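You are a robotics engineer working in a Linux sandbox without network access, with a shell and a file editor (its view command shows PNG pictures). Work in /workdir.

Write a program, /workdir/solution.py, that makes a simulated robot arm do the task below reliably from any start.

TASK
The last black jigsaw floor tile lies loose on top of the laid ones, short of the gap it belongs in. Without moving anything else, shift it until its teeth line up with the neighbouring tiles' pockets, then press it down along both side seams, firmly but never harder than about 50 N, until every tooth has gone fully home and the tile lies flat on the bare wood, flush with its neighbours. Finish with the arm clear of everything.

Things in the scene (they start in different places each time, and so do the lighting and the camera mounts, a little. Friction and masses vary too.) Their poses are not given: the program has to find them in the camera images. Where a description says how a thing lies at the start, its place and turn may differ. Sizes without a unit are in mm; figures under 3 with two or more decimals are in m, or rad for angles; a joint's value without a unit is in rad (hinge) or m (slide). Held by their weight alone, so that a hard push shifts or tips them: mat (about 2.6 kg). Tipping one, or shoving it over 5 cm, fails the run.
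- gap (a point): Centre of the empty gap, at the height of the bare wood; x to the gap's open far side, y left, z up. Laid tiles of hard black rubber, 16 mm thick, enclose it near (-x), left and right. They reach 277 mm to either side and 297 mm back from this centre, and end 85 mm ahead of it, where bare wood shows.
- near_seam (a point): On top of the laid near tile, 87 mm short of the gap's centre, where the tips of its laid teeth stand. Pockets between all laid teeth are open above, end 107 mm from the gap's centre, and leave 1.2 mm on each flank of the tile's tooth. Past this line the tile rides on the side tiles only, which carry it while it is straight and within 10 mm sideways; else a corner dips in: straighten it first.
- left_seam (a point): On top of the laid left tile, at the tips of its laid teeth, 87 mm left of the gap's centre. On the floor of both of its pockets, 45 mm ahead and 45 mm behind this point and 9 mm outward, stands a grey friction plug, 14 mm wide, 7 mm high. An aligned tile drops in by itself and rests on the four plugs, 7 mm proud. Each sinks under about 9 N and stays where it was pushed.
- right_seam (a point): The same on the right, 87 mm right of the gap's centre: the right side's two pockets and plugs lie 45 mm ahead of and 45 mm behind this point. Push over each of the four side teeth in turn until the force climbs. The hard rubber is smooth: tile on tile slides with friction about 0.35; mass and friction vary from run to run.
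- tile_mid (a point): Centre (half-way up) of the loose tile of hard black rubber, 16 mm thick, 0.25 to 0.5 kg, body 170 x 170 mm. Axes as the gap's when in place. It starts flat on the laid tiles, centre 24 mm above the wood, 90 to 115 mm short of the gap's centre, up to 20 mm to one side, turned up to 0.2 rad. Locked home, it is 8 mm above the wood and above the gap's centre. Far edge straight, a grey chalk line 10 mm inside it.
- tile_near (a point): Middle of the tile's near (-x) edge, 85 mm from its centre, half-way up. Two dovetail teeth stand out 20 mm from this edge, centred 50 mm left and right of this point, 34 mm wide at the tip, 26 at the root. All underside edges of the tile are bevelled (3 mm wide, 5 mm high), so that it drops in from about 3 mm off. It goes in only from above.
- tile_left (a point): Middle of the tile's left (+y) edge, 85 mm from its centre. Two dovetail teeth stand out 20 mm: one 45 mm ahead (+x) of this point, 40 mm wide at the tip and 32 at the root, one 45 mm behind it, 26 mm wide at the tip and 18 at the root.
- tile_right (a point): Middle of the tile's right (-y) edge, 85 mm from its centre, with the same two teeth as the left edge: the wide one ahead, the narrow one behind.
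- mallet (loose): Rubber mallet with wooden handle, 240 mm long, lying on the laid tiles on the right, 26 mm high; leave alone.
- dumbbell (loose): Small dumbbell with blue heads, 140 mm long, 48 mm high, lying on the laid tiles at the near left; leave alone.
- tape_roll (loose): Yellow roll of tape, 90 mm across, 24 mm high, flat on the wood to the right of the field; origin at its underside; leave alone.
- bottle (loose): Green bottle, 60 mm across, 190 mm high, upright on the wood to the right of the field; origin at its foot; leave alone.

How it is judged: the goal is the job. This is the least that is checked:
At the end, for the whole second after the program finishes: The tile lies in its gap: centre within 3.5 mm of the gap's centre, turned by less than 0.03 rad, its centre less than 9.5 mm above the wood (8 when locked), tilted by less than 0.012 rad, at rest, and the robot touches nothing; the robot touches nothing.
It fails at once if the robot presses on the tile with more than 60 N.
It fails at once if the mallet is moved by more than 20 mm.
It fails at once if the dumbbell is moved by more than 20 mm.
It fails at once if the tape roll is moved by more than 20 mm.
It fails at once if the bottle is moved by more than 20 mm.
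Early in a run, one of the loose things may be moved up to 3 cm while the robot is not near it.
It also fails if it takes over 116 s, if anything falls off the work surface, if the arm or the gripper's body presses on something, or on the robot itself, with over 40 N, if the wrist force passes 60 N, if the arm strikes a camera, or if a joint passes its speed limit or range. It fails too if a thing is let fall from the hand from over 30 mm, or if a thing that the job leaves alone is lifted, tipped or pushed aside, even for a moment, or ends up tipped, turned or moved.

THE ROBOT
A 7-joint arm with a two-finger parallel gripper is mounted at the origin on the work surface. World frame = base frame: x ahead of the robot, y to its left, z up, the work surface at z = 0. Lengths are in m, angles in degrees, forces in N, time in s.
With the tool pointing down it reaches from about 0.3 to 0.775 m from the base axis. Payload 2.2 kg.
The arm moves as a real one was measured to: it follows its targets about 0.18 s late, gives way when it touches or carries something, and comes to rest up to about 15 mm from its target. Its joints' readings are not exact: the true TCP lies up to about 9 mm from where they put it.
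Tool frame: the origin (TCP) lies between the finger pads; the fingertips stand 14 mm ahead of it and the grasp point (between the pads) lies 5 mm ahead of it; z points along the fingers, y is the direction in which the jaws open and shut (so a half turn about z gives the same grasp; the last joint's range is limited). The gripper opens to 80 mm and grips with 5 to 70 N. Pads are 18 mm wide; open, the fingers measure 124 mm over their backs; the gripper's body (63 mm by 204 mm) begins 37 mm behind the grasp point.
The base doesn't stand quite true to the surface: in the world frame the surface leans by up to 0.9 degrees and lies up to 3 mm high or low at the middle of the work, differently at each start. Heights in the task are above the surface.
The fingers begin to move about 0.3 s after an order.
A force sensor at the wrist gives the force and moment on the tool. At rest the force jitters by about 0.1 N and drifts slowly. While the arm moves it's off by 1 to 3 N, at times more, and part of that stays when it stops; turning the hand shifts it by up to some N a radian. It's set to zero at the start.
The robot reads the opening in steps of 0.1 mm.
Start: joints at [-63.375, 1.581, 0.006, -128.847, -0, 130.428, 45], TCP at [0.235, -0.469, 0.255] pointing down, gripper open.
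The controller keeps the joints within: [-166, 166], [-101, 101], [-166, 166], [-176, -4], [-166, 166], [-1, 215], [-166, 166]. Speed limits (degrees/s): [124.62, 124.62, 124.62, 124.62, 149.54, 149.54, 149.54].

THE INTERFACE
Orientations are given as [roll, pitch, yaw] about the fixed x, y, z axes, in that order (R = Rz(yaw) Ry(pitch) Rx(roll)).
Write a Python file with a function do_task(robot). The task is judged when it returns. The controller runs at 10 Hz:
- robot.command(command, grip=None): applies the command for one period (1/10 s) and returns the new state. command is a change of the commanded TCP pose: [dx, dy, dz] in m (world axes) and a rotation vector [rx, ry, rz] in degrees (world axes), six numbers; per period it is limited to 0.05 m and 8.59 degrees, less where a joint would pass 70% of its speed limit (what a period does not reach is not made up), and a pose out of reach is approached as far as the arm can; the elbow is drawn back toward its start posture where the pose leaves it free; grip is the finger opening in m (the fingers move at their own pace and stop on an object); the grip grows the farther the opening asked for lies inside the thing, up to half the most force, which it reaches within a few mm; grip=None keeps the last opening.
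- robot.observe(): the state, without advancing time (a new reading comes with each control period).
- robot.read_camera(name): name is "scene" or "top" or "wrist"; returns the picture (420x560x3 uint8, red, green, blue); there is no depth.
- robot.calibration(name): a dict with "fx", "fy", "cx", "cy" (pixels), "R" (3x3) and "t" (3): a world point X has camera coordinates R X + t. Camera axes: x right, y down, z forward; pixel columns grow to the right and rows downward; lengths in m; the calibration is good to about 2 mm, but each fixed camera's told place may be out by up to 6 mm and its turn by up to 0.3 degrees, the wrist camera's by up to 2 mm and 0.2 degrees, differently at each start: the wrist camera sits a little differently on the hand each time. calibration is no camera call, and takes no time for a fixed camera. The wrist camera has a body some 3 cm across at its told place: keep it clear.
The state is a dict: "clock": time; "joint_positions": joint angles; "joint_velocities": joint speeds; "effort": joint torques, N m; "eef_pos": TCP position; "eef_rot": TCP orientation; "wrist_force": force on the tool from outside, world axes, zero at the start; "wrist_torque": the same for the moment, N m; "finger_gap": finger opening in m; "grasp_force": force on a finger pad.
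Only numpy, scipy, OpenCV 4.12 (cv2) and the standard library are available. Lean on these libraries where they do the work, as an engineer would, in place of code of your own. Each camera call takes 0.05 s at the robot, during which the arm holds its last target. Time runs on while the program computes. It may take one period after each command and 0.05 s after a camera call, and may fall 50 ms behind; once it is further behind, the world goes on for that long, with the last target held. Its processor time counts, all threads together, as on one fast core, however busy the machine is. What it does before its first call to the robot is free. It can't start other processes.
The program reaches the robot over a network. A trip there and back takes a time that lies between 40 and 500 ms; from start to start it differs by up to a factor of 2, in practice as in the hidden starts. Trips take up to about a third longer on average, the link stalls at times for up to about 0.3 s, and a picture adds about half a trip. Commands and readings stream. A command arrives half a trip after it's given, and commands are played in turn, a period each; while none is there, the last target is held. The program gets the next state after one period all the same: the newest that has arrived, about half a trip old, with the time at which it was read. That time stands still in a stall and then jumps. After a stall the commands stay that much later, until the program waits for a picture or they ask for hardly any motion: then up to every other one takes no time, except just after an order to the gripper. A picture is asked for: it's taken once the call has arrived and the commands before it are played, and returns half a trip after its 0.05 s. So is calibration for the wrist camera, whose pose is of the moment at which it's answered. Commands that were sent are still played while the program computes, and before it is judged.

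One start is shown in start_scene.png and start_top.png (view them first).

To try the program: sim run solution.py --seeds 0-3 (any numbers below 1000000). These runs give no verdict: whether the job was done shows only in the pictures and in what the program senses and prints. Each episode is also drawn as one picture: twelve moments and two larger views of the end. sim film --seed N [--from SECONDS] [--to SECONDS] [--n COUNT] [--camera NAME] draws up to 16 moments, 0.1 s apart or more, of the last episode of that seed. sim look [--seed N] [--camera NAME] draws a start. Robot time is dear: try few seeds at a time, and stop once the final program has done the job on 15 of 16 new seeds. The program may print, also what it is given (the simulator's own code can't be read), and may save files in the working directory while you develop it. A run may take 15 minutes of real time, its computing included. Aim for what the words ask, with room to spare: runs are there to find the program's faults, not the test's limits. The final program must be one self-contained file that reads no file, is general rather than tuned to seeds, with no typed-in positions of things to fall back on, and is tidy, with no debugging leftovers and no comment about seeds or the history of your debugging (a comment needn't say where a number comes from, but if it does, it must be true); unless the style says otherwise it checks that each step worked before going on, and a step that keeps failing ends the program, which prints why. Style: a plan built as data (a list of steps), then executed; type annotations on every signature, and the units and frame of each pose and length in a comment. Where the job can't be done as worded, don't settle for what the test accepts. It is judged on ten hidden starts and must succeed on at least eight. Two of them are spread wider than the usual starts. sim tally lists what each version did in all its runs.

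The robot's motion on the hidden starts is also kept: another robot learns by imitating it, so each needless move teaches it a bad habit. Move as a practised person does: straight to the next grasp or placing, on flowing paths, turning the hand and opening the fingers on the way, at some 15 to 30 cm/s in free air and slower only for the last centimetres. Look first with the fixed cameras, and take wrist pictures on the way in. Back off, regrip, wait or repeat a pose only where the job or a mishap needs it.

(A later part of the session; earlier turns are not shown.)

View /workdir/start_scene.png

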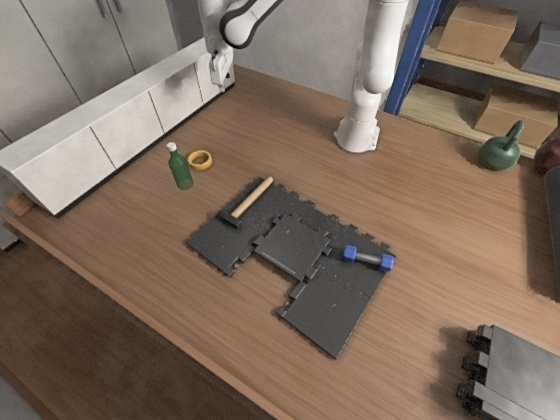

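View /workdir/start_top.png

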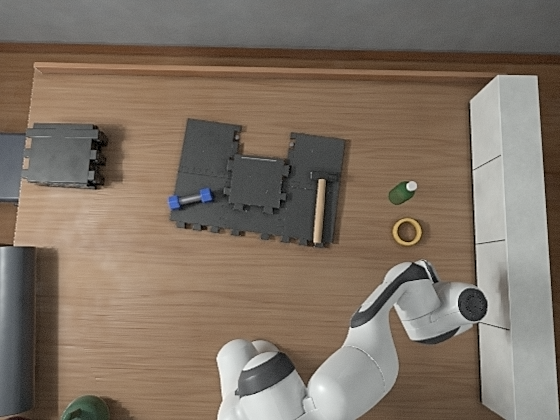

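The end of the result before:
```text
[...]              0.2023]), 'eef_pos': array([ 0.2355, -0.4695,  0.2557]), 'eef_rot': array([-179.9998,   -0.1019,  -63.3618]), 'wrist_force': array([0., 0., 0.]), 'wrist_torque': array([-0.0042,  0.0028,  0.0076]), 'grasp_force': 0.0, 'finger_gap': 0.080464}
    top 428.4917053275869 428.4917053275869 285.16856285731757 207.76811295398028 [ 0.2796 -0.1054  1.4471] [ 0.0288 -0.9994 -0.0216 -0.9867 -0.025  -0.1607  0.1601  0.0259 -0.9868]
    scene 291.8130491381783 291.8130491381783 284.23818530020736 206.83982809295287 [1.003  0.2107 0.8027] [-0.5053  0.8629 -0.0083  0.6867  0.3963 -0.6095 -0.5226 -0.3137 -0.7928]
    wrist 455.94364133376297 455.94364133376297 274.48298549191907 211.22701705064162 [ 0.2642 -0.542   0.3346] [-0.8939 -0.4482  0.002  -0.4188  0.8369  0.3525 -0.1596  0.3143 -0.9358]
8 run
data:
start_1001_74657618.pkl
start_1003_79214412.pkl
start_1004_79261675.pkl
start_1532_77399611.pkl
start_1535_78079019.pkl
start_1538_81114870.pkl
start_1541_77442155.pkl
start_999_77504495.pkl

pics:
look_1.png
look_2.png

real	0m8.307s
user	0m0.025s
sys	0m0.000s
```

```bash
cd /workdir; cat > dev/rect.py <<'E'
import pickle,glob,cv2,numpy as np
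out=[];out2=[]
for f in sorted(glob.glob('data/start*.pkl'),key=lambda f:int(f.split('_')[1])):
    d=pickle.load(open(f,'rb')); im,k=d['top']
    X,Y=np.meshgrid(np.arange(.85,.15,-.0015),np.arange(.4,-.45,-.0015),indexing='ij')
    P=np.stack([X,Y,0*X+.016],-1)@np.array(k['R']).T+k['t']
    r=cv2.remap(im,(P[...,0]/P[...,2]*k['fx']+k['cx']).astype('f4'),(P[...,1]/P[...,2]*k['fy']+k['cy']).astype('f4'),cv2.INTER_CUBIC)
    out.append(r[...,::-1])
cv2.imwrite('/tmp/a.png',np.vstack([np.hstack(out[:3]),np.hstack(out[3:6]),np.hstack(out[6:]+out[:1])]))
E
python3 dev/rect.py
```

View /tmp/a.png

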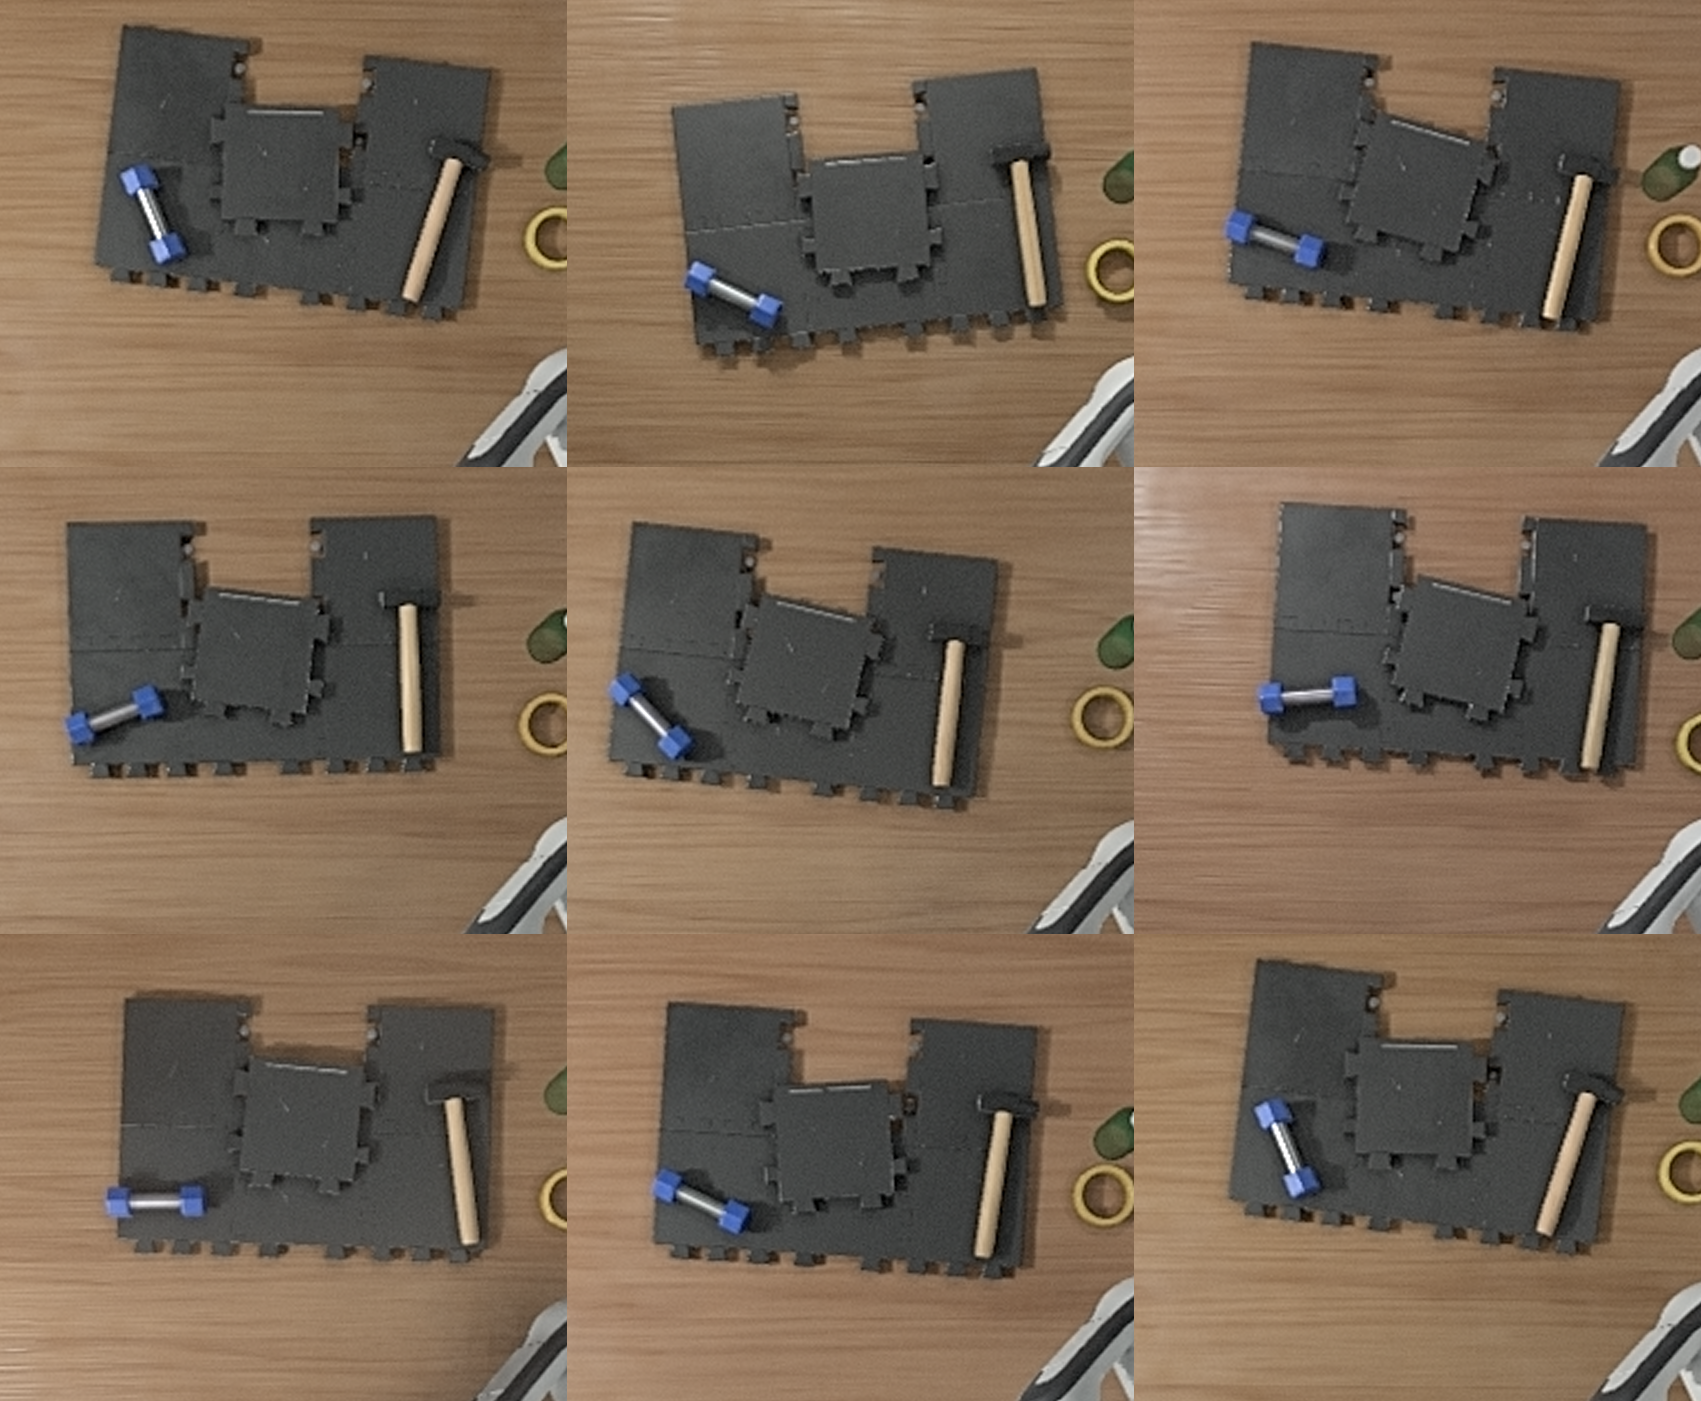

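```bash
cd /workdir; cat > dev/coarse.py <<'E'
import cv2,numpy as np
def proj(k,P):
    P=P@np.array(k['R']).T+k['t']
    return np.stack([P[...,0]/P[...,2]*k['fx']+k['cx'],P[...,1]/P[...,2]*k['fy']+k['cy']],-1)
def coarse(im,k):
    c=.004
    X,Y=np.meshgrid(np.arange(.1,1.0,c),np.arange(-.6,.6,c),indexing='ij')
    uv=proj(k,np.stack([X,Y,0*X+.016],-1)).astype('f4')
    f=cv2.GaussianBlur(im.astype('f4'),(0,0),.7)
    w=(f[...,0]-f[...,2])/(f.sum(-1)+10)
    m=((w<.08)&(f.mean(-1)<130)).astype('f4')*2-1
    m=cv2.remap(m,uv,None,cv2.INTER_LINEAR)
    a=np.arange(-90,91)*c; A,B=np.meshgrid(a,a,indexing='ij'); best=(-1e9,)
    for th in np.radians(np.arange(-30,31,1.5)):
        x=A*np.cos(th)+B*np.sin(th)-.1;y=-A*np.sin(th)+B*np.cos(th)
        ins=(x<.085)&(x>-.28)&(abs(y)<.277); gap=(x>0)&(abs(y)<.087)
        T=np.where(ins&~gap,1,np.where((x<.115)&(x>-.32)&(abs(y)<.307),-1,0)).astype('f4')
        _,v,_,l=cv2.minMaxLoc(cv2.matchTemplate(m,T,cv2.TM_CCORR))
        if v>best[0]: best=(v/1,X[l[1]+90,0]+.1*np.cos(th),Y[0,l[0]+90]+.1*np.sin(th),th)
    return best[1:]
if __name__=='__main__':
    import pickle,glob
    for f in sorted(glob.glob('data/start*.pkl'),key=lambda f:int(f.split('_')[1])):
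        d=pickle.load(open(f,'rb'));print(np.round(coarse(*d['top']),3))
E
python3 dev/coarse.py
(sed '/^if __name__/,$d' dev/coarse.py; cat <<'E'
import pickle
from scipy.spatial.transform import Rotation as Rot
def do_task(robot):
    log=[];pics=[]
    s=robot.observe()
    im=robot.read_camera('top');k=robot.calibration('top');pics.append(('top',im,k,s))
    gx,gy,th=coarse(im,k)
    T=np.r_[s['eef_pos'],s['eef_rot'][2]]
    def step(n,grip=None,tag=''):
        nonlocal T,s
        s=robot.command(np.r_[n[:3]-T[:3],0,0,n[3]-T[3]],grip);T=n.copy();log.append((tag,T.copy(),s))
    def move(n,d,tag='',grip=None):
        a=T.copy();N=int(d*10)
        for i in range(1,N+1):
            u=i/N;step(a+(np.array(n)-a)*u*u*(3-2*u),grip,tag)
    def snap(c='wrist'):
        im=robot.read_camera(c);pics.append((c,im,robot.calibration(c),robot.observe()))
    def P(x,y,z,dy=0): return np.array([gx+x*np.cos(th)-y*np.sin(th),gy+x*np.sin(th)+y*np.cos(th),z,np.degrees(th)+dy])
    move(P(-.03,0,.24),2.8,'go');snap();move(T,.6,'hold');snap()
    move(P(-.06,0,.16),1,'go');move(T,.4,'hold');snap()
    move(P(-.11,0,.075),1,'go');move(T,.5,'hold');snap()
    f0=s['wrist_force'].copy()
    while s['wrist_force'][2]-f0[2]<16 and T[2]>-.02: step(T+[0,0,-.002,0],tag='down')
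    move(T,.6,'hold');snap();snap('scene')
    move(T+[0,0,0,-10],1.5,'turn');move(T,.6,'hold');snap();snap('scene')
    move(T+[.04*np.cos(th),.04*np.sin(th),0,0],1.5,'drag');move(T,.6,'hold');snap();snap('scene')
    move(P(-.03,0,.24),1.5,'up');move(T,.5,'hold');snap()
    pickle.dump((log,pics,(gx,gy,th)),open('/workdir/data/exp1.pkl','wb'))
E
) > dev/exp1.py; sim run dev/exp1.py --seeds 0
cat > dev/plog.py <<'E'
import pickle,sys,numpy as np,cv2
np.set_printoptions(precision=1,suppress=True,linewidth=200,floatmode='fixed')
log,pics,*_=pickle.load(open(sys.argv[1],'rb'))
for tag,T,s in log: print(tag,'%.2f'%s['clock'],T*[1e3,1e3,1e3,1],s['eef_pos']*1e3,s['eef_rot'],s['wrist_force'],s['wrist_torque']*100)
w=[p[1][...,::-1] for p in pics if p[0]=='wrist']
while len(w)%3: w.append(w[0]*0)
cv2.imwrite('/tmp/a.png',np.vstack([np.hstack(w[i:i+3]) for i in range(0,len(w),3)]))
E
python3 dev/plog.py data/exp1.pkl
```

View /tmp/a.png

```text
[ 0.691 -0.049 -0.131]
[ 0.635 -0.038  0.105]
[ 0.671 -0.042 -0.105]
[0.68  0.023 0.026]
[ 0.651  0.038 -0.105]
[ 0.692 -0.089 -0.052]
[ 0.66  -0.059 -0.026]
[ 0.64  -0.024 -0.079]
seed 0: ran (25.2 s, 0.08 s of it while the program computed)
  peaks (forces smoothed over 0.04 s; joint_speed as a share of its limit): {'wrist_N': 22.42, 'joint_speed': 0.24}
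seed 0 drawn, picture: /workdir/pics/film_9_0.png
1 run
go 0.47 [ 237.1 -468.0  255.7  -63.2] [ 235.5 -469.5  255.7] [-180.0   -0.1  -63.4] [-0.1 -0.0  0.1] [-0.6  0.1 -1.2]
go 0.59 [ 241.7 -463.4  255.5  -62.6] [ 235.5 -469.5  255.7] [-180.0   -0.1  -63.4] [-0.1  0.1  0.0] [-0.8 -0.7 -0.7]
go 0.68 [ 249.1 -456.0  255.2  -61.6] [ 235.5 -469.5  255.7] [-180.0   -0.1  -63.4] [-0.0 -0.0  0.1] [-1.1  0.7  0.0]
go 0.80 [ 259.1 -446.0  254.8  -60.3] [ 235.6 -469.5  255.7] [-180.0   -0.1  -63.4] [-0.2 -0.1  0.1] [-1.6  0.9 -0.2]
go 0.90 [ 271.4 -433.8  254.4  -58.7] [ 237.0 -468.8  255.7] [-180.0   -0.1  -63.2] [-0.6 -0.4 -0.0] [-3.0  5.1 -0.4]
go 0.97 [ 285.8 -419.4  253.9  -56.8] [ 239.3 -467.6  255.7] [-180.0   -0.1  -62.9] [-1.0 -0.6 -0.3] [-3.2  6.5 -0.6]
go 1.06 [ 302.0 -403.2  253.3  -54.6] [ 244.8 -464.6  255.5] [-180.0   -0.1  -62.2] [-0.8 -0.1  0.2] [-6.1  6.8 -0.0]
go 1.19 [ 319.9 -385.4  252.6  -52.3] [ 257.5 -455.5  253.9] [-180.0    0.1  -60.5] [-0.5 -0.6 -0.0] [-5.7  4.6  0.2]
go 1.30 [ 339.2 -366.2  251.9  -49.8] [ 271.1 -443.8  252.5] [-180.0    0.4  -58.6] [-1.4 -0.6 -0.2] [-6.4  4.7  0.6]
go 1.38 [ 359.7 -345.8  251.1  -47.1] [ 282.0 -433.7  251.9] [-180.0    0.5  -57.2] [-0.7  0.4 -0.8] [-6.8  4.2  0.5]
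go 1.47 [ 381.0 -324.5  250.3  -44.3] [ 296.6 -419.5  251.6] [-180.0    0.7  -55.2] [-0.5 -0.5 -0.3] [-5.1  3.2 -0.2]
go 1.57 [ 403.1 -302.5  249.5  -41.4] [ 314.0 -402.0  251.5] [180.0   0.7 -53.0] [-1.1 -0.3  0.0] [-4.9  3.2  0.1]
go 1.70 [ 425.7 -280.0  248.7  -38.4] [ 339.4 -376.3  251.2] [179.9   0.7 -49.6] [-0.6 -0.3 -0.0] [-5.6  2.2  0.6]
go 1.77 [ 448.4 -257.3  247.9  -35.4] [ 352.7 -362.5  250.9] [179.9   0.7 -47.9] [-0.9  0.9 -0.6] [-4.3  2.8 -0.0]
go 1.86 [ 471.2 -234.6  247.0  -32.4] [ 371.6 -342.7  250.5] [179.8   0.7 -45.4] [ 0.2 -1.1 -0.3] [-4.4  0.7  0.3]
go 2.00 [ 493.8 -212.2  246.2  -29.5] [ 400.4 -309.7  250.7] [179.8   0.5 -41.4] [-0.4 -0.5  0.2] [-4.6 -0.0 -0.3]
go 2.10 [ 515.8 -190.2  245.4  -26.6] [ 418.2 -286.2  250.9] [179.8   0.3 -38.8] [-0.4  0.2  0.6] [ 1.8 -2.8  0.6]
go 2.16 [ 537.2 -168.9  244.6  -23.8] [ 427.0 -273.8  251.0] [179.8   0.2 -37.4] [-1.3 -0.1 -0.3] [-2.2  2.0  0.1]
go 2.28 [ 557.7 -148.5  243.8  -21.1] [ 447.3 -246.5  251.0] [179.9  -0.0 -34.1] [-0.6  0.5  0.3] [-2.2  7.3  0.4]
go 2.38 [ 577.0 -129.3  243.1  -18.6] [ 467.0 -223.6  251.1] [-179.8   -0.2  -31.4] [-1.5 -0.7 -0.5] [-0.5  5.8  0.7]
go 2.50 [ 594.9 -111.5  242.5  -16.2] [ 492.0 -197.1  250.9] [-179.7   -0.5  -28.0] [-1.3 -0.2 -0.3] [-0.4  4.2  0.4]
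go 2.56 [611.1 -95.2 241.9 -14.1] [ 504.6 -184.2  250.4] [-179.7   -0.7  -26.3] [-0.9 -0.1  0.6] [-0.1  4.3  1.2]
go 2.69 [625.5 -80.9 241.3 -12.2] [ 532.7 -156.2  248.9] [-179.6   -1.1  -22.6] [-1.2 -0.1 -0.2] [0.1 3.7 1.3]
go 2.77 [637.8 -68.6 240.9 -10.6] [ 547.4 -141.4  248.0] [-179.6   -1.1  -20.6] [ 0.2  1.2 -0.9] [1.7 2.1 2.1]
go 2.88 [647.8 -58.7 240.5  -9.3] [ 568.3 -120.4  246.7] [-179.5   -1.1  -17.8] [-0.7 -0.8  0.1] [0.6 4.2 1.6]
go 2.98 [655.2 -51.3 240.2  -8.3] [ 585.1 -104.1  245.9] [-179.5   -1.0  -15.6] [-0.9 -0.7  0.3] [0.9 4.4 1.6]
go 3.04 [659.8 -46.7 240.1  -7.7] [594.3 -94.9 245.6] [-179.5   -1.0  -14.3] [-0.9 -0.1  0.7] [0.6 3.7 1.0]
go 3.19 [661.4 -45.1 240.0  -7.5] [616.0 -73.1 244.7] [-179.4   -0.9  -11.5] [-0.9 -0.5  0.4] [0.3 3.5 1.4]
hold 4.05 [661.4 -45.1 240.0  -7.5] [655.3 -42.1 241.3] [-179.3   -0.6   -8.1] [-1.1 -0.2 -0.1] [-3.3  5.2  1.2]
hold 4.16 [661.4 -45.1 240.0  -7.5] [655.3 -42.0 241.4] [-179.3   -0.6   -8.1] [-1.2 -0.4 -0.0] [-1.9  4.4  1.4]
hold 4.23 [661.4 -45.1 240.0  -7.5] [655.3 -42.0 241.4] [-179.3   -0.6   -8.1] [-1.1 -0.2 -0.1] [-1.6  5.5  1.2]
hold 4.35 [661.4 -45.1 240.0  -7.5] [655.3 -42.0 241.4] [-179.3   -0.6   -8.1] [-1.2 -0.2 -0.1] [-1.7  5.8  1.1]
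hold 4.45 [661.4 -45.1 240.0  -7.5] [655.4 -42.5 241.2] [-179.5   -0.6   -8.1] [-1.0 -0.1 -0.2] [-2.3  5.3  0.9]
hold 4.53 [661.4 -45.1 240.0  -7.5] [655.5 -42.9 241.0] [-179.6   -0.6   -8.1] [-1.1 -0.0 -0.0] [-2.2  4.2  0.6]
go 5.41 [660.6 -45.0 237.8  -7.5] [656.3 -44.5 239.9] [179.3  -0.6  -8.1] [-1.2 -0.1 -0.1] [1.2 4.7 1.0]
go 5.51 [658.3 -44.7 231.7  -7.5] [656.3 -44.5 239.9] [179.3  -0.6  -8.1] [-1.2 -0.2  0.1] [0.9 4.7 1.3]
go 5.62 [655.0 -44.3 222.7  -7.5] [656.3 -44.5 239.9] [179.3  -0.6  -8.1] [-1.2 -0.2  0.1] [1.6 4.7 0.7]
go 5.72 [650.9 -43.8 211.8  -7.5] [656.3 -44.6 239.8] [179.3  -0.6  -8.1] [-1.1 -0.3  0.0] [1.6 5.5 0.6]
go 5.82 [646.5 -43.2 200.0  -7.5] [656.2 -45.0 239.3] [179.2  -0.6  -8.1] [-1.0 -0.3  0.4] [1.1 3.6 1.1]
go 5.88 [642.1 -42.6 188.2  -7.5] [656.0 -45.2 238.1] [179.1  -0.5  -8.1] [-0.9 -0.4  0.7] [1.8 3.6 0.5]
go 6.02 [638.1 -42.1 177.3  -7.5] [654.9 -44.9 230.8] [179.0  -0.1  -8.2] [-0.8 -0.1  0.9] [1.3 2.1 1.0]
go 6.12 [634.8 -41.6 168.3  -7.5] [652.9 -44.3 220.9] [179.0   0.1  -8.1] [-0.9 -0.1  0.6] [0.7 0.7 0.2]
go 6.21 [632.5 -41.3 162.2  -7.5] [650.1 -43.7 209.5] [179.0   0.2  -8.1] [-1.3 -0.6  0.6] [1.3 1.5 1.1]
go 6.29 [631.7 -41.2 160.0  -7.5] [647.0 -43.1 198.6] [179.0   0.3  -8.1] [-1.5 -0.8  0.4] [1.1 1.2 1.5]
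hold 6.40 [631.7 -41.2 160.0  -7.5] [642.6 -42.5 185.1] [179.1   0.3  -8.0] [-1.2 -0.3 -0.5] [0.8 1.9 1.3]
hold 6.47 [631.7 -41.2 160.0  -7.5] [639.8 -42.2 177.2] [179.1   0.4  -8.0] [-1.5 -0.1 -0.2] [2.4 3.3 1.1]
hold 6.62 [631.7 -41.2 160.0  -7.5] [635.7 -41.7 166.8] [179.1   0.4  -8.1] [-1.2 -0.1 -0.3] [2.7 3.4 0.9]
hold 6.71 [631.7 -41.2 160.0  -7.5] [634.1 -41.5 163.4] [179.1   0.4  -8.1] [-0.9 -0.1 -0.1] [1.8 3.5 0.5]
go 7.53 [630.3 -41.0 157.6  -7.5] [633.7 -41.2 161.5] [179.0   0.3  -8.5] [-1.0 -0.1  0.0] [1.6 2.5 0.4]
go 7.62 [626.5 -40.5 151.2  -7.5] [633.7 -41.2 161.5] [179.0   0.3  -8.5] [-1.1 -0.1  0.1] [2.4 1.6 0.6]
go 7.70 [621.0 -39.8 141.6  -7.5] [633.7 -41.2 161.5] [179.0   0.3  -8.5] [-1.0 -0.2  0.1] [2.7 1.1 0.2]
go 7.82 [614.2 -38.9 130.1  -7.5] [633.7 -41.2 161.4] [179.0   0.3  -8.6] [-0.8  0.0  0.2] [1.2 1.0 0.8]
go 7.92 [606.9 -38.0 117.5  -7.5] [633.0 -41.1 160.2] [179.0   0.2  -8.6] [-0.7  0.3  0.8] [ 1.2 -0.7  0.8]
go 8.03 [599.5 -37.0 104.9  -7.5] [630.3 -40.6 155.8] [179.0   0.2  -8.6] [-0.7 -0.2  0.3] [ 1.1 -0.9  0.6]
go 8.12 [592.8 -36.1  93.4  -7.5] [625.8 -39.9 148.6] [179.1   0.2  -8.5] [-1.1 -0.2  0.9] [0.7 0.5 1.9]
go 8.23 [587.2 -35.4  83.8  -7.5] [619.1 -38.8 137.1] [179.1   0.3  -8.5] [-1.0 -0.2  1.0] [0.3 1.2 1.6]
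go 8.31 [583.5 -34.9  77.4  -7.5] [613.9 -38.0 127.7] [179.1   0.3  -8.4] [-1.0 -0.5  0.4] [1.5 1.9 1.7]
go 8.43 [582.1 -34.7  75.0  -7.5] [605.6 -36.8 112.6] [179.2   0.4  -8.3] [-1.2 -0.5  0.3] [2.0 3.7 0.9]
hold 8.53 [582.1 -34.7  75.0  -7.5] [599.2 -36.0 101.3] [179.2   0.4  -8.2] [-1.1  0.3 -0.4] [2.0 1.9 1.7]
hold 8.63 [582.1 -34.7  75.0  -7.5] [592.8 -35.2  90.5] [179.3   0.4  -8.2] [-1.0 -1.0 -0.7] [1.6 3.6 0.8]
hold 8.73 [582.1 -34.7  75.0  -7.5] [588.0 -34.7  82.7] [179.3   0.4  -8.1] [-0.7 -0.1 -0.0] [2.5 4.2 1.1]
hold 8.82 [582.1 -34.7  75.0  -7.5] [585.2 -34.3  78.3] [179.3   0.4  -8.1] [-1.3 -0.1 -0.9] [2.4 4.4 1.4]
hold 8.92 [582.1 -34.7  75.0  -7.5] [584.0 -34.2  76.7] [179.3   0.4  -8.2] [-1.4 -0.2  0.0] [1.5 5.1 0.5]
down 9.82 [582.1 -34.7  73.0  -7.5] [584.2 -34.0  76.5] [179.3   0.3  -8.5] [-1.0 -0.4  0.1] [1.3 1.8 1.2]
down 9.93 [582.1 -34.7  71.0  -7.5] [584.2 -34.1  76.5] [179.3   0.3  -8.5] [-0.9 -0.4  0.1] [1.5 1.9 1.2]
down 10.03 [582.1 -34.7  69.0  -7.5] [584.2 -34.0  76.5] [179.3   0.3  -8.5] [-1.0 -0.3  0.0] [1.4 2.0 1.0]
down 10.10 [582.1 -34.7  67.0  -7.5] [584.2 -34.1  76.5] [179.3   0.3  -8.5] [-1.0 -0.4  0.2] [1.6 2.1 1.5]
down 10.22 [582.1 -34.7  65.0  -7.5] [584.2 -34.1  76.5] [179.3   0.3  -8.5] [-1.1 -0.2  0.3] [1.5 1.0 1.3]
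down 10.32 [582.1 -34.7  63.0  -7.5] [584.0 -34.1  75.9] [179.3   0.3  -8.5] [-1.0 -0.3  0.5] [2.0 2.0 1.4]
down 10.39 [582.1 -34.7  61.0  -7.5] [583.9 -34.1  75.0] [179.3   0.3  -8.5] [-1.0 -0.2  0.1] [2.3 2.4 1.1]
down 10.53 [582.1 -34.7  59.0  -7.5] [583.6 -34.0  72.4] [179.3   0.3  -8.5] [-1.0 -0.3  0.3] [1.9 2.0 1.0]
down 10.61 [582.1 -34.7  57.0  -7.5] [583.3 -33.9  70.6] [179.3   0.3  -8.5] [-1.0 -0.5  0.1] [2.1 2.1 0.9]
down 10.68 [582.1 -34.7  55.0  -7.5] [583.1 -33.9  69.0] [179.3   0.3  -8.5] [-0.7 -0.3  0.5] [1.1 1.9 0.3]
down 10.82 [582.1 -34.7  53.0  -7.5] [582.8 -33.9  66.2] [179.3   0.3  -8.5] [-1.1 -0.5  0.2] [2.4 0.4 0.3]
down 10.89 [582.1 -34.7  51.0  -7.5] [582.6 -33.9  64.7] [179.3   0.3  -8.5] [-0.9 -0.4  0.4] [2.0 2.0 1.3]
down 11.01 [582.1 -34.7  49.0  -7.5] [582.3 -33.8  62.5] [179.3   0.3  -8.5] [-1.0 -0.3  0.0] [1.7 1.0 1.0]
down 11.12 [582.1 -34.7  47.0  -7.5] [582.1 -33.8  60.5] [179.3   0.3  -8.5] [-1.2 -0.5 -0.0] [1.8 2.1 1.3]
down 11.22 [582.1 -34.7  45.0  -7.5] [581.8 -33.8  58.7] [179.3   0.3  -8.5] [-1.3 -0.1 -0.4] [1.8 2.3 1.8]
down 11.29 [582.1 -34.7  43.0  -7.5] [581.6 -33.7  57.3] [179.4   0.3  -8.5] [-1.3 -0.4  0.0] [1.4 2.8 1.5]
down 11.43 [582.1 -34.7  41.0  -7.5] [581.2 -33.7  54.6] [179.4   0.3  -8.5] [-1.0 -0.5 -0.3] [1.5 1.8 1.4]
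down 11.53 [582.1 -34.7  39.0  -7.5] [581.4 -33.7  54.1] [179.4   0.2  -8.4] [-3.2 -0.4  3.5] [17.4 41.3  9.3]
down 11.60 [582.1 -34.7  37.0  -7.5] [581.4 -33.7  54.0] [179.4   0.3  -8.4] [-2.5 -0.3  3.6] [18.5 30.5  7.0]
down 11.72 [582.1 -34.7  35.0  -7.5] [581.4 -33.7  54.0] [179.4   0.2  -8.3] [-3.2 -0.4  5.0] [23.5 44.7 11.0]
down 11.82 [582.1 -34.7  33.0  -7.5] [581.4 -33.7  54.0] [179.4   0.2  -8.3] [-3.7 -0.4  6.2] [29.6 56.5 13.4]
down 11.92 [582.1 -34.7  31.0  -7.5] [581.5 -33.7  53.9] [179.5   0.2  -8.2] [-4.1 -0.4  7.7] [35.4 67.8 16.1]
down 12.01 [582.1 -34.7  29.0  -7.5] [581.5 -33.7  53.9] [179.5   0.2  -8.2] [-4.7 -0.5  8.6] [40.5 79.7 18.6]
down 12.12 [582.1 -34.7  27.0  -7.5] [581.5 -33.7  53.8] [179.5   0.2  -8.2] [-5.2 -0.5 10.0] [46.8 90.9 20.3]
down 12.22 [582.1 -34.7  25.0  -7.5] [581.8 -33.7  53.8] [179.5   0.1  -8.2] [-5.2 -0.4 11.2] [51.2 86.4 18.6]
down 12.32 [582.1 -34.7  23.0  -7.5] [582.1 -33.7  53.7] [179.6   0.0  -8.2] [-5.5 -0.4 12.2] [57.2 93.2 19.1]
down 12.41 [582.1 -34.7  21.0  -7.5] [582.3 -33.7  53.7] [179.6  -0.0  -8.2] [-6.1 -0.4 13.5] [62.0 99.6 19.9]
down 12.49 [582.1 -34.7  19.0  -7.5] [582.5 -33.7  53.6] [179.6  -0.1  -8.1] [-6.2 -0.3 14.5] [ 65.2 104.3  21.7]
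down 12.62 [582.1 -34.7  17.0  -7.5] [582.8 -33.7  53.5] [179.6  -0.2  -8.1] [-6.5 -0.5 16.1] [ 72.2 112.6  23.0]
hold 12.70 [582.1 -34.7  17.0  -7.5] [582.9 -33.7  53.5] [179.7  -0.2  -8.1] [-6.7 -0.6 16.9] [ 76.6 118.4  24.2]
hold 12.82 [582.1 -34.7  17.0  -7.5] [583.2 -33.7  53.4] [179.7  -0.3  -8.1] [-7.1 -0.4 18.4] [ 79.7 126.1  22.2]
hold 12.92 [582.1 -34.7  17.0  -7.5] [583.4 -33.7  53.4] [179.7  -0.3  -8.2] [-7.5 -0.5 19.5] [ 78.0 133.2  20.3]
hold 12.97 [582.1 -34.7  17.0  -7.5] [583.5 -33.7  53.4] [179.7  -0.4  -8.2] [-7.5 -0.6 20.3] [ 77.6 136.7  19.5]
hold 13.11 [582.1 -34.7  17.0  -7.5] [583.6 -33.7  53.4] [179.7  -0.4  -8.2] [-7.5 -0.4 20.2] [ 76.8 137.1  19.8]
hold 13.22 [582.1 -34.7  17.0  -7.5] [583.7 -33.7  53.4] [179.7  -0.4  -8.2] [-7.6 -0.5 20.2] [ 76.1 137.8  19.5]
turn 14.50 [582.1 -34.7  17.0  -7.6] [583.7 -33.7  53.4] [179.7  -0.4  -8.2] [-7.7 -0.4 20.5] [ 75.4 139.2  20.1]
turn 14.62 [582.1 -34.7  17.0  -8.0] [583.7 -33.7  53.4] [179.7  -0.4  -8.2] [-7.7 -0.6 20.5] [ 75.7 139.3  19.6]
turn 14.73 [582.1 -34.7  17.0  -8.5] [583.7 -33.7  53.4] [179.7  -0.4  -8.2] [-7.6 -0.5 20.6] [ 75.1 139.2  19.6]
turn 14.81 [582.1 -34.7  17.0  -9.3] [583.7 -33.7  53.4] [179.7  -0.4  -8.2] [-7.6 -0.5 20.6] [ 75.7 139.1  20.3]
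turn 14.93 [582.1 -34.7  17.0 -10.1] [583.7 -33.7  53.4] [179.7  -0.4  -8.2] [-7.9 -0.5 20.9] [ 75.9 145.3  29.0]
turn 15.02 [582.1 -34.7  17.0 -11.0] [583.7 -33.7  53.4] [179.7  -0.4  -8.2] [-8.5 -0.6 21.5] [ 78.0 154.2  42.4]
turn 15.13 [582.1 -34.7  17.0 -12.0] [583.9 -33.7  53.4] [179.7  -0.5  -8.4] [-6.9 -0.2 19.9] [ 57.8 120.5  33.1]
turn 15.22 [582.1 -34.7  17.0 -13.0] [584.1 -33.7  53.4] [179.8  -0.5  -8.5] [-6.3  0.0 19.9] [ 39.2 114.9  31.9]
turn 15.30 [582.1 -34.7  17.0 -14.0] [584.3 -33.7  53.4] [179.8  -0.6  -8.7] [-5.9  0.2 19.4] [ 21.9 107.6  28.6]
turn 15.41 [582.1 -34.7  17.0 -14.9] [584.7 -33.8  53.4] [179.8  -0.7  -8.9] [-4.9  0.3 19.2] [-5.3 93.2 27.4]
turn 15.53 [582.1 -34.7  17.0 -15.7] [585.2 -34.0  53.4] [179.8  -0.9  -9.5] [-4.1  0.3 18.6] [-13.7  73.5  30.1]
turn 15.63 [582.1 -34.7  17.0 -16.5] [585.8 -34.2  53.4] [179.9  -1.0 -10.3] [-2.9  0.2 18.5] [-21.2  59.1  29.6]
turn 15.72 [582.1 -34.7  17.0 -17.0] [586.2 -34.4  53.4] [179.9  -1.2 -11.1] [-2.2  0.4 18.4] [-27.4  47.6  29.7]
turn 15.79 [582.1 -34.7  17.0 -17.4] [586.4 -34.5  53.4] [179.9  -1.2 -11.7] [-2.0  0.4 18.0] [-31.3  43.5  30.0]
turn 15.93 [582.1 -34.7  17.0 -17.5] [586.8 -34.8  53.4] [179.9  -1.4 -13.0] [-1.7  0.4 17.9] [-38.4  34.2  30.4]
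hold 16.02 [582.1 -34.7  17.0 -17.5] [587.0 -34.9  53.4] [179.9  -1.4 -13.7] [-1.4  0.0 17.9] [-42.1  27.8  30.9]
hold 16.13 [582.1 -34.7  17.0 -17.5] [587.4 -35.1  53.4] [180.0  -1.6 -14.4] [-0.6  0.2 17.5] [-49.5  12.3  26.5]
hold 16.23 [582.1 -34.7  17.0 -17.5] [587.7 -35.2  53.4] [180.0  -1.7 -14.9] [-0.1  0.1 17.3] [-51.8   2.6  29.2]
hold 16.33 [582.1 -34.7  17.0 -17.5] [587.9 -35.3  53.4] [180.0  -1.7 -15.2] [-0.2  0.0 17.5] [-52.3   2.3  31.7]
hold 16.40 [582.1 -34.7  17.0 -17.5] [588.0 -35.3  53.4] [180.0  -1.8 -15.3] [-0.5  0.1 17.6] [-53.1   3.9  28.3]
hold 16.53 [582.1 -34.7  17.0 -17.5] [588.1 -35.3  53.4] [180.0  -1.8 -15.5] [ 0.0  0.1 17.4] [-59.3  -2.5  25.5]
drag 17.80 [582.6 -34.8  17.0 -17.5] [588.3 -35.4  53.4] [-180.0   -1.8  -15.7] [ 0.3  0.0 17.2] [-68.3  -4.0  22.0]
drag 17.91 [584.0 -34.9  17.0 -17.5] [588.3 -35.4  53.4] [-180.0   -1.8  -15.7] [ 0.3 -0.1 17.2] [-67.9  -4.9  22.2]
drag 18.02 [586.2 -35.2  17.0 -17.5] [588.3 -35.4  53.4] [-180.0   -1.8  -15.7] [ 0.4 -0.1 17.3] [-68.4  -5.2  22.6]
drag 18.12 [589.0 -35.6  17.0 -17.5] [588.3 -35.4  53.4] [-180.0   -1.8  -15.7] [ 0.4 -0.0 17.2] [-68.2  -4.2  22.7]
drag 18.23 [592.4 -36.0  17.0 -17.5] [588.4 -35.4  53.4] [-180.0   -1.9  -15.8] [-0.6 -0.2 17.6] [-68.6  15.0  17.4]
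drag 18.33 [596.0 -36.5  17.0 -17.5] [588.5 -35.4  53.4] [-180.0   -1.9  -15.9] [-1.7  0.0 18.0] [-66.5  40.6  12.5]
drag 18.38 [599.9 -37.0  17.0 -17.5] [588.5 -35.4  53.4] [-180.0   -1.9  -15.9] [-2.6  0.2 18.6] [-66.5  60.6   9.0]
drag 18.53 [603.9 -37.6  17.0 -17.5] [588.8 -35.5  53.5] [-180.0   -1.9  -16.1] [-4.8  0.3 19.7] [-68.0 108.5  -1.7]
drag 18.62 [607.8 -38.1  17.0 -17.5] [589.0 -35.5  53.5] [180.0  -1.8 -16.2] [-6.2  0.4 19.8] [-59.3 136.6   1.3]
drag 18.70 [611.5 -38.6  17.0 -17.5] [589.2 -35.6  53.5] [179.9  -1.5 -16.2] [-7.2  0.2 19.6] [-29.1 153.2   5.3]
drag 18.80 [614.8 -39.0  17.0 -17.5] [590.4 -35.7  53.5] [179.9  -1.3 -16.2] [-7.7  0.2 19.3] [  3.1 148.7   4.6]
drag 18.89 [617.6 -39.4  17.0 -17.5] [592.8 -35.8  53.5] [179.9  -1.3 -16.2] [-7.3 -0.0 19.2] [ 13.5 144.1   5.6]
drag 19.02 [619.8 -39.7  17.0 -17.5] [597.5 -36.1  53.6] [179.9  -1.3 -16.2] [-7.4 -0.2 19.0] [ 14.2 142.1   4.8]
drag 19.11 [621.2 -39.8  17.0 -17.5] [600.7 -36.3  53.6] [179.9  -1.3 -16.2] [-7.4 -0.2 19.2] [ 13.8 142.1   4.5]
drag 19.23 [621.7 -39.9  17.0 -17.5] [605.0 -36.6  53.6] [179.8  -1.2 -16.2] [-7.5  0.3 19.5] [ 16.4 140.6   5.2]
hold 19.32 [621.7 -39.9  17.0 -17.5] [608.1 -36.8  53.7] [179.8  -1.2 -16.3] [-7.5 -0.0 19.0] [ 17.7 141.6   4.7]
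hold 19.43 [621.7 -39.9  17.0 -17.5] [611.3 -37.1  53.7] [179.8  -1.2 -16.3] [-7.3  0.2 19.1] [ 19.1 140.3   3.9]
hold 19.52 [621.7 -39.9  17.0 -17.5] [613.7 -37.3  53.7] [179.8  -1.2 -16.3] [-7.2 -0.1 19.5] [ 19.8 141.0   4.1]
hold 19.62 [621.7 -39.9  17.0 -17.5] [615.2 -37.4  53.7] [179.8  -1.2 -16.3] [-7.2  0.4 19.7] [ 20.5 141.2   3.3]
hold 19.73 [621.7 -39.9  17.0 -17.5] [616.1 -37.5  53.7] [179.8  -1.2 -16.3] [-7.4  0.3 20.0] [ 20.8 143.4   4.4]
hold 19.83 [621.7 -39.9  17.0 -17.5] [616.4 -37.5  53.7] [179.8  -1.2 -16.3] [-7.4  0.3 19.8] [ 22.4 143.4   3.6]
up 21.06 [622.2 -40.0  19.8 -17.4] [616.5 -37.5  53.7] [179.8  -1.2 -16.3] [-7.4  0.3 19.9] [ 24.8 142.8   5.2]
up 21.13 [623.7 -40.2  27.8 -17.0] [616.5 -37.5  53.7] [179.8  -1.2 -16.3] [-7.4  0.3 19.8] [ 23.8 144.1   5.4]
up 21.23 [625.9 -40.5  40.2 -16.5] [616.5 -37.5  53.7] [179.8  -1.2 -16.3] [-7.3  0.3 19.8] [ 24.8 143.1   5.7]
up 21.36 [628.7 -40.8  56.1 -15.7] [616.5 -37.5  53.8] [179.8  -1.2 -16.3] [-7.0  0.3 18.2] [ 26.6 132.7   8.0]
up 21.46 [632.0 -41.3  74.8 -14.9] [616.6 -37.5  53.9] [179.8  -1.1 -16.3] [-6.0  0.2 13.4] [ 38.8 103.6  14.4]
up 21.55 [635.7 -41.8  95.5 -14.0] [616.8 -37.6  54.1] [179.7  -1.0 -16.3] [-4.3  0.1  7.0] [33.2 61.7 15.6]
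up 21.63 [639.6 -42.3 117.4 -13.0] [617.4 -37.6  54.4] [179.7  -0.8 -16.3] [-1.6  0.0 -0.0] [ 3.8 13.9  1.9]
up 21.72 [643.6 -42.8 139.6 -12.0] [619.3 -37.7  55.7] [179.7  -0.7 -16.3] [-1.2 -0.1 -0.5] [ 0.8  5.9 -0.2]
up 21.79 [647.4 -43.3 161.5 -11.0] [622.1 -37.9  58.7] [179.7  -0.6 -16.3] [-1.2  0.4 -0.5] [3.1 6.3 0.5]
up 21.96 [651.1 -43.8 182.2 -10.1] [631.3 -38.4  76.9] [179.7  -0.6 -15.8] [-0.8  0.7 -1.1] [ 3.0  3.8 -0.0]
up 22.05 [654.4 -44.2 200.9  -9.3] [636.6 -38.9  95.2] [179.7  -0.7 -15.1] [-1.1 -0.2 -0.6] [2.3 2.7 0.4]
up 22.15 [657.3 -44.6 216.8  -8.5] [641.7 -39.4 118.9] [179.7  -0.7 -14.3] [-0.8 -0.0 -0.9] [1.5 1.8 0.1]
up 22.15 [659.5 -44.9 229.2  -8.0] [641.7 -39.4 118.9] [179.7  -0.7 -14.3] [-0.8 -0.0 -0.9] [1.5 1.8 0.1]
up 22.29 [660.9 -45.1 237.2  -7.6] [647.4 -40.0 153.7] [179.8  -0.8 -13.0] [-1.0  0.1  0.1] [1.2 1.5 0.0]
up 22.46 [661.4 -45.1 240.0  -7.5] [652.1 -40.6 189.2] [179.9  -0.8 -11.6] [-1.0  0.4  1.3] [-0.1  2.0  1.2]
hold 22.54 [661.4 -45.1 240.0  -7.5] [653.1 -40.9 199.9] [179.9  -0.9 -11.3] [-0.9 -0.0  1.2] [-0.8  2.6  0.8]
hold 22.63 [661.4 -45.1 240.0  -7.5] [653.6 -41.0 205.7] [179.9  -0.8 -10.9] [-1.7 -0.5 -0.3] [-0.4  6.7  0.9]
hold 22.74 [661.4 -45.1 240.0  -7.5] [655.4 -41.1 213.1] [179.9  -0.6 -10.3] [-1.3 -0.1 -0.0] [0.4 5.5 0.8]
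hold 22.84 [661.4 -45.1 240.0  -7.5] [657.7 -41.3 222.4] [179.9  -0.6  -9.8] [-0.4  0.2 -0.3] [0.6 3.9 1.1]
hold 22.94 [661.4 -45.1 240.0  -7.5] [659.4 -41.6 231.3] [179.9  -0.6  -9.5] [-1.2  0.2  0.6] [-0.8  2.0  1.2]
```

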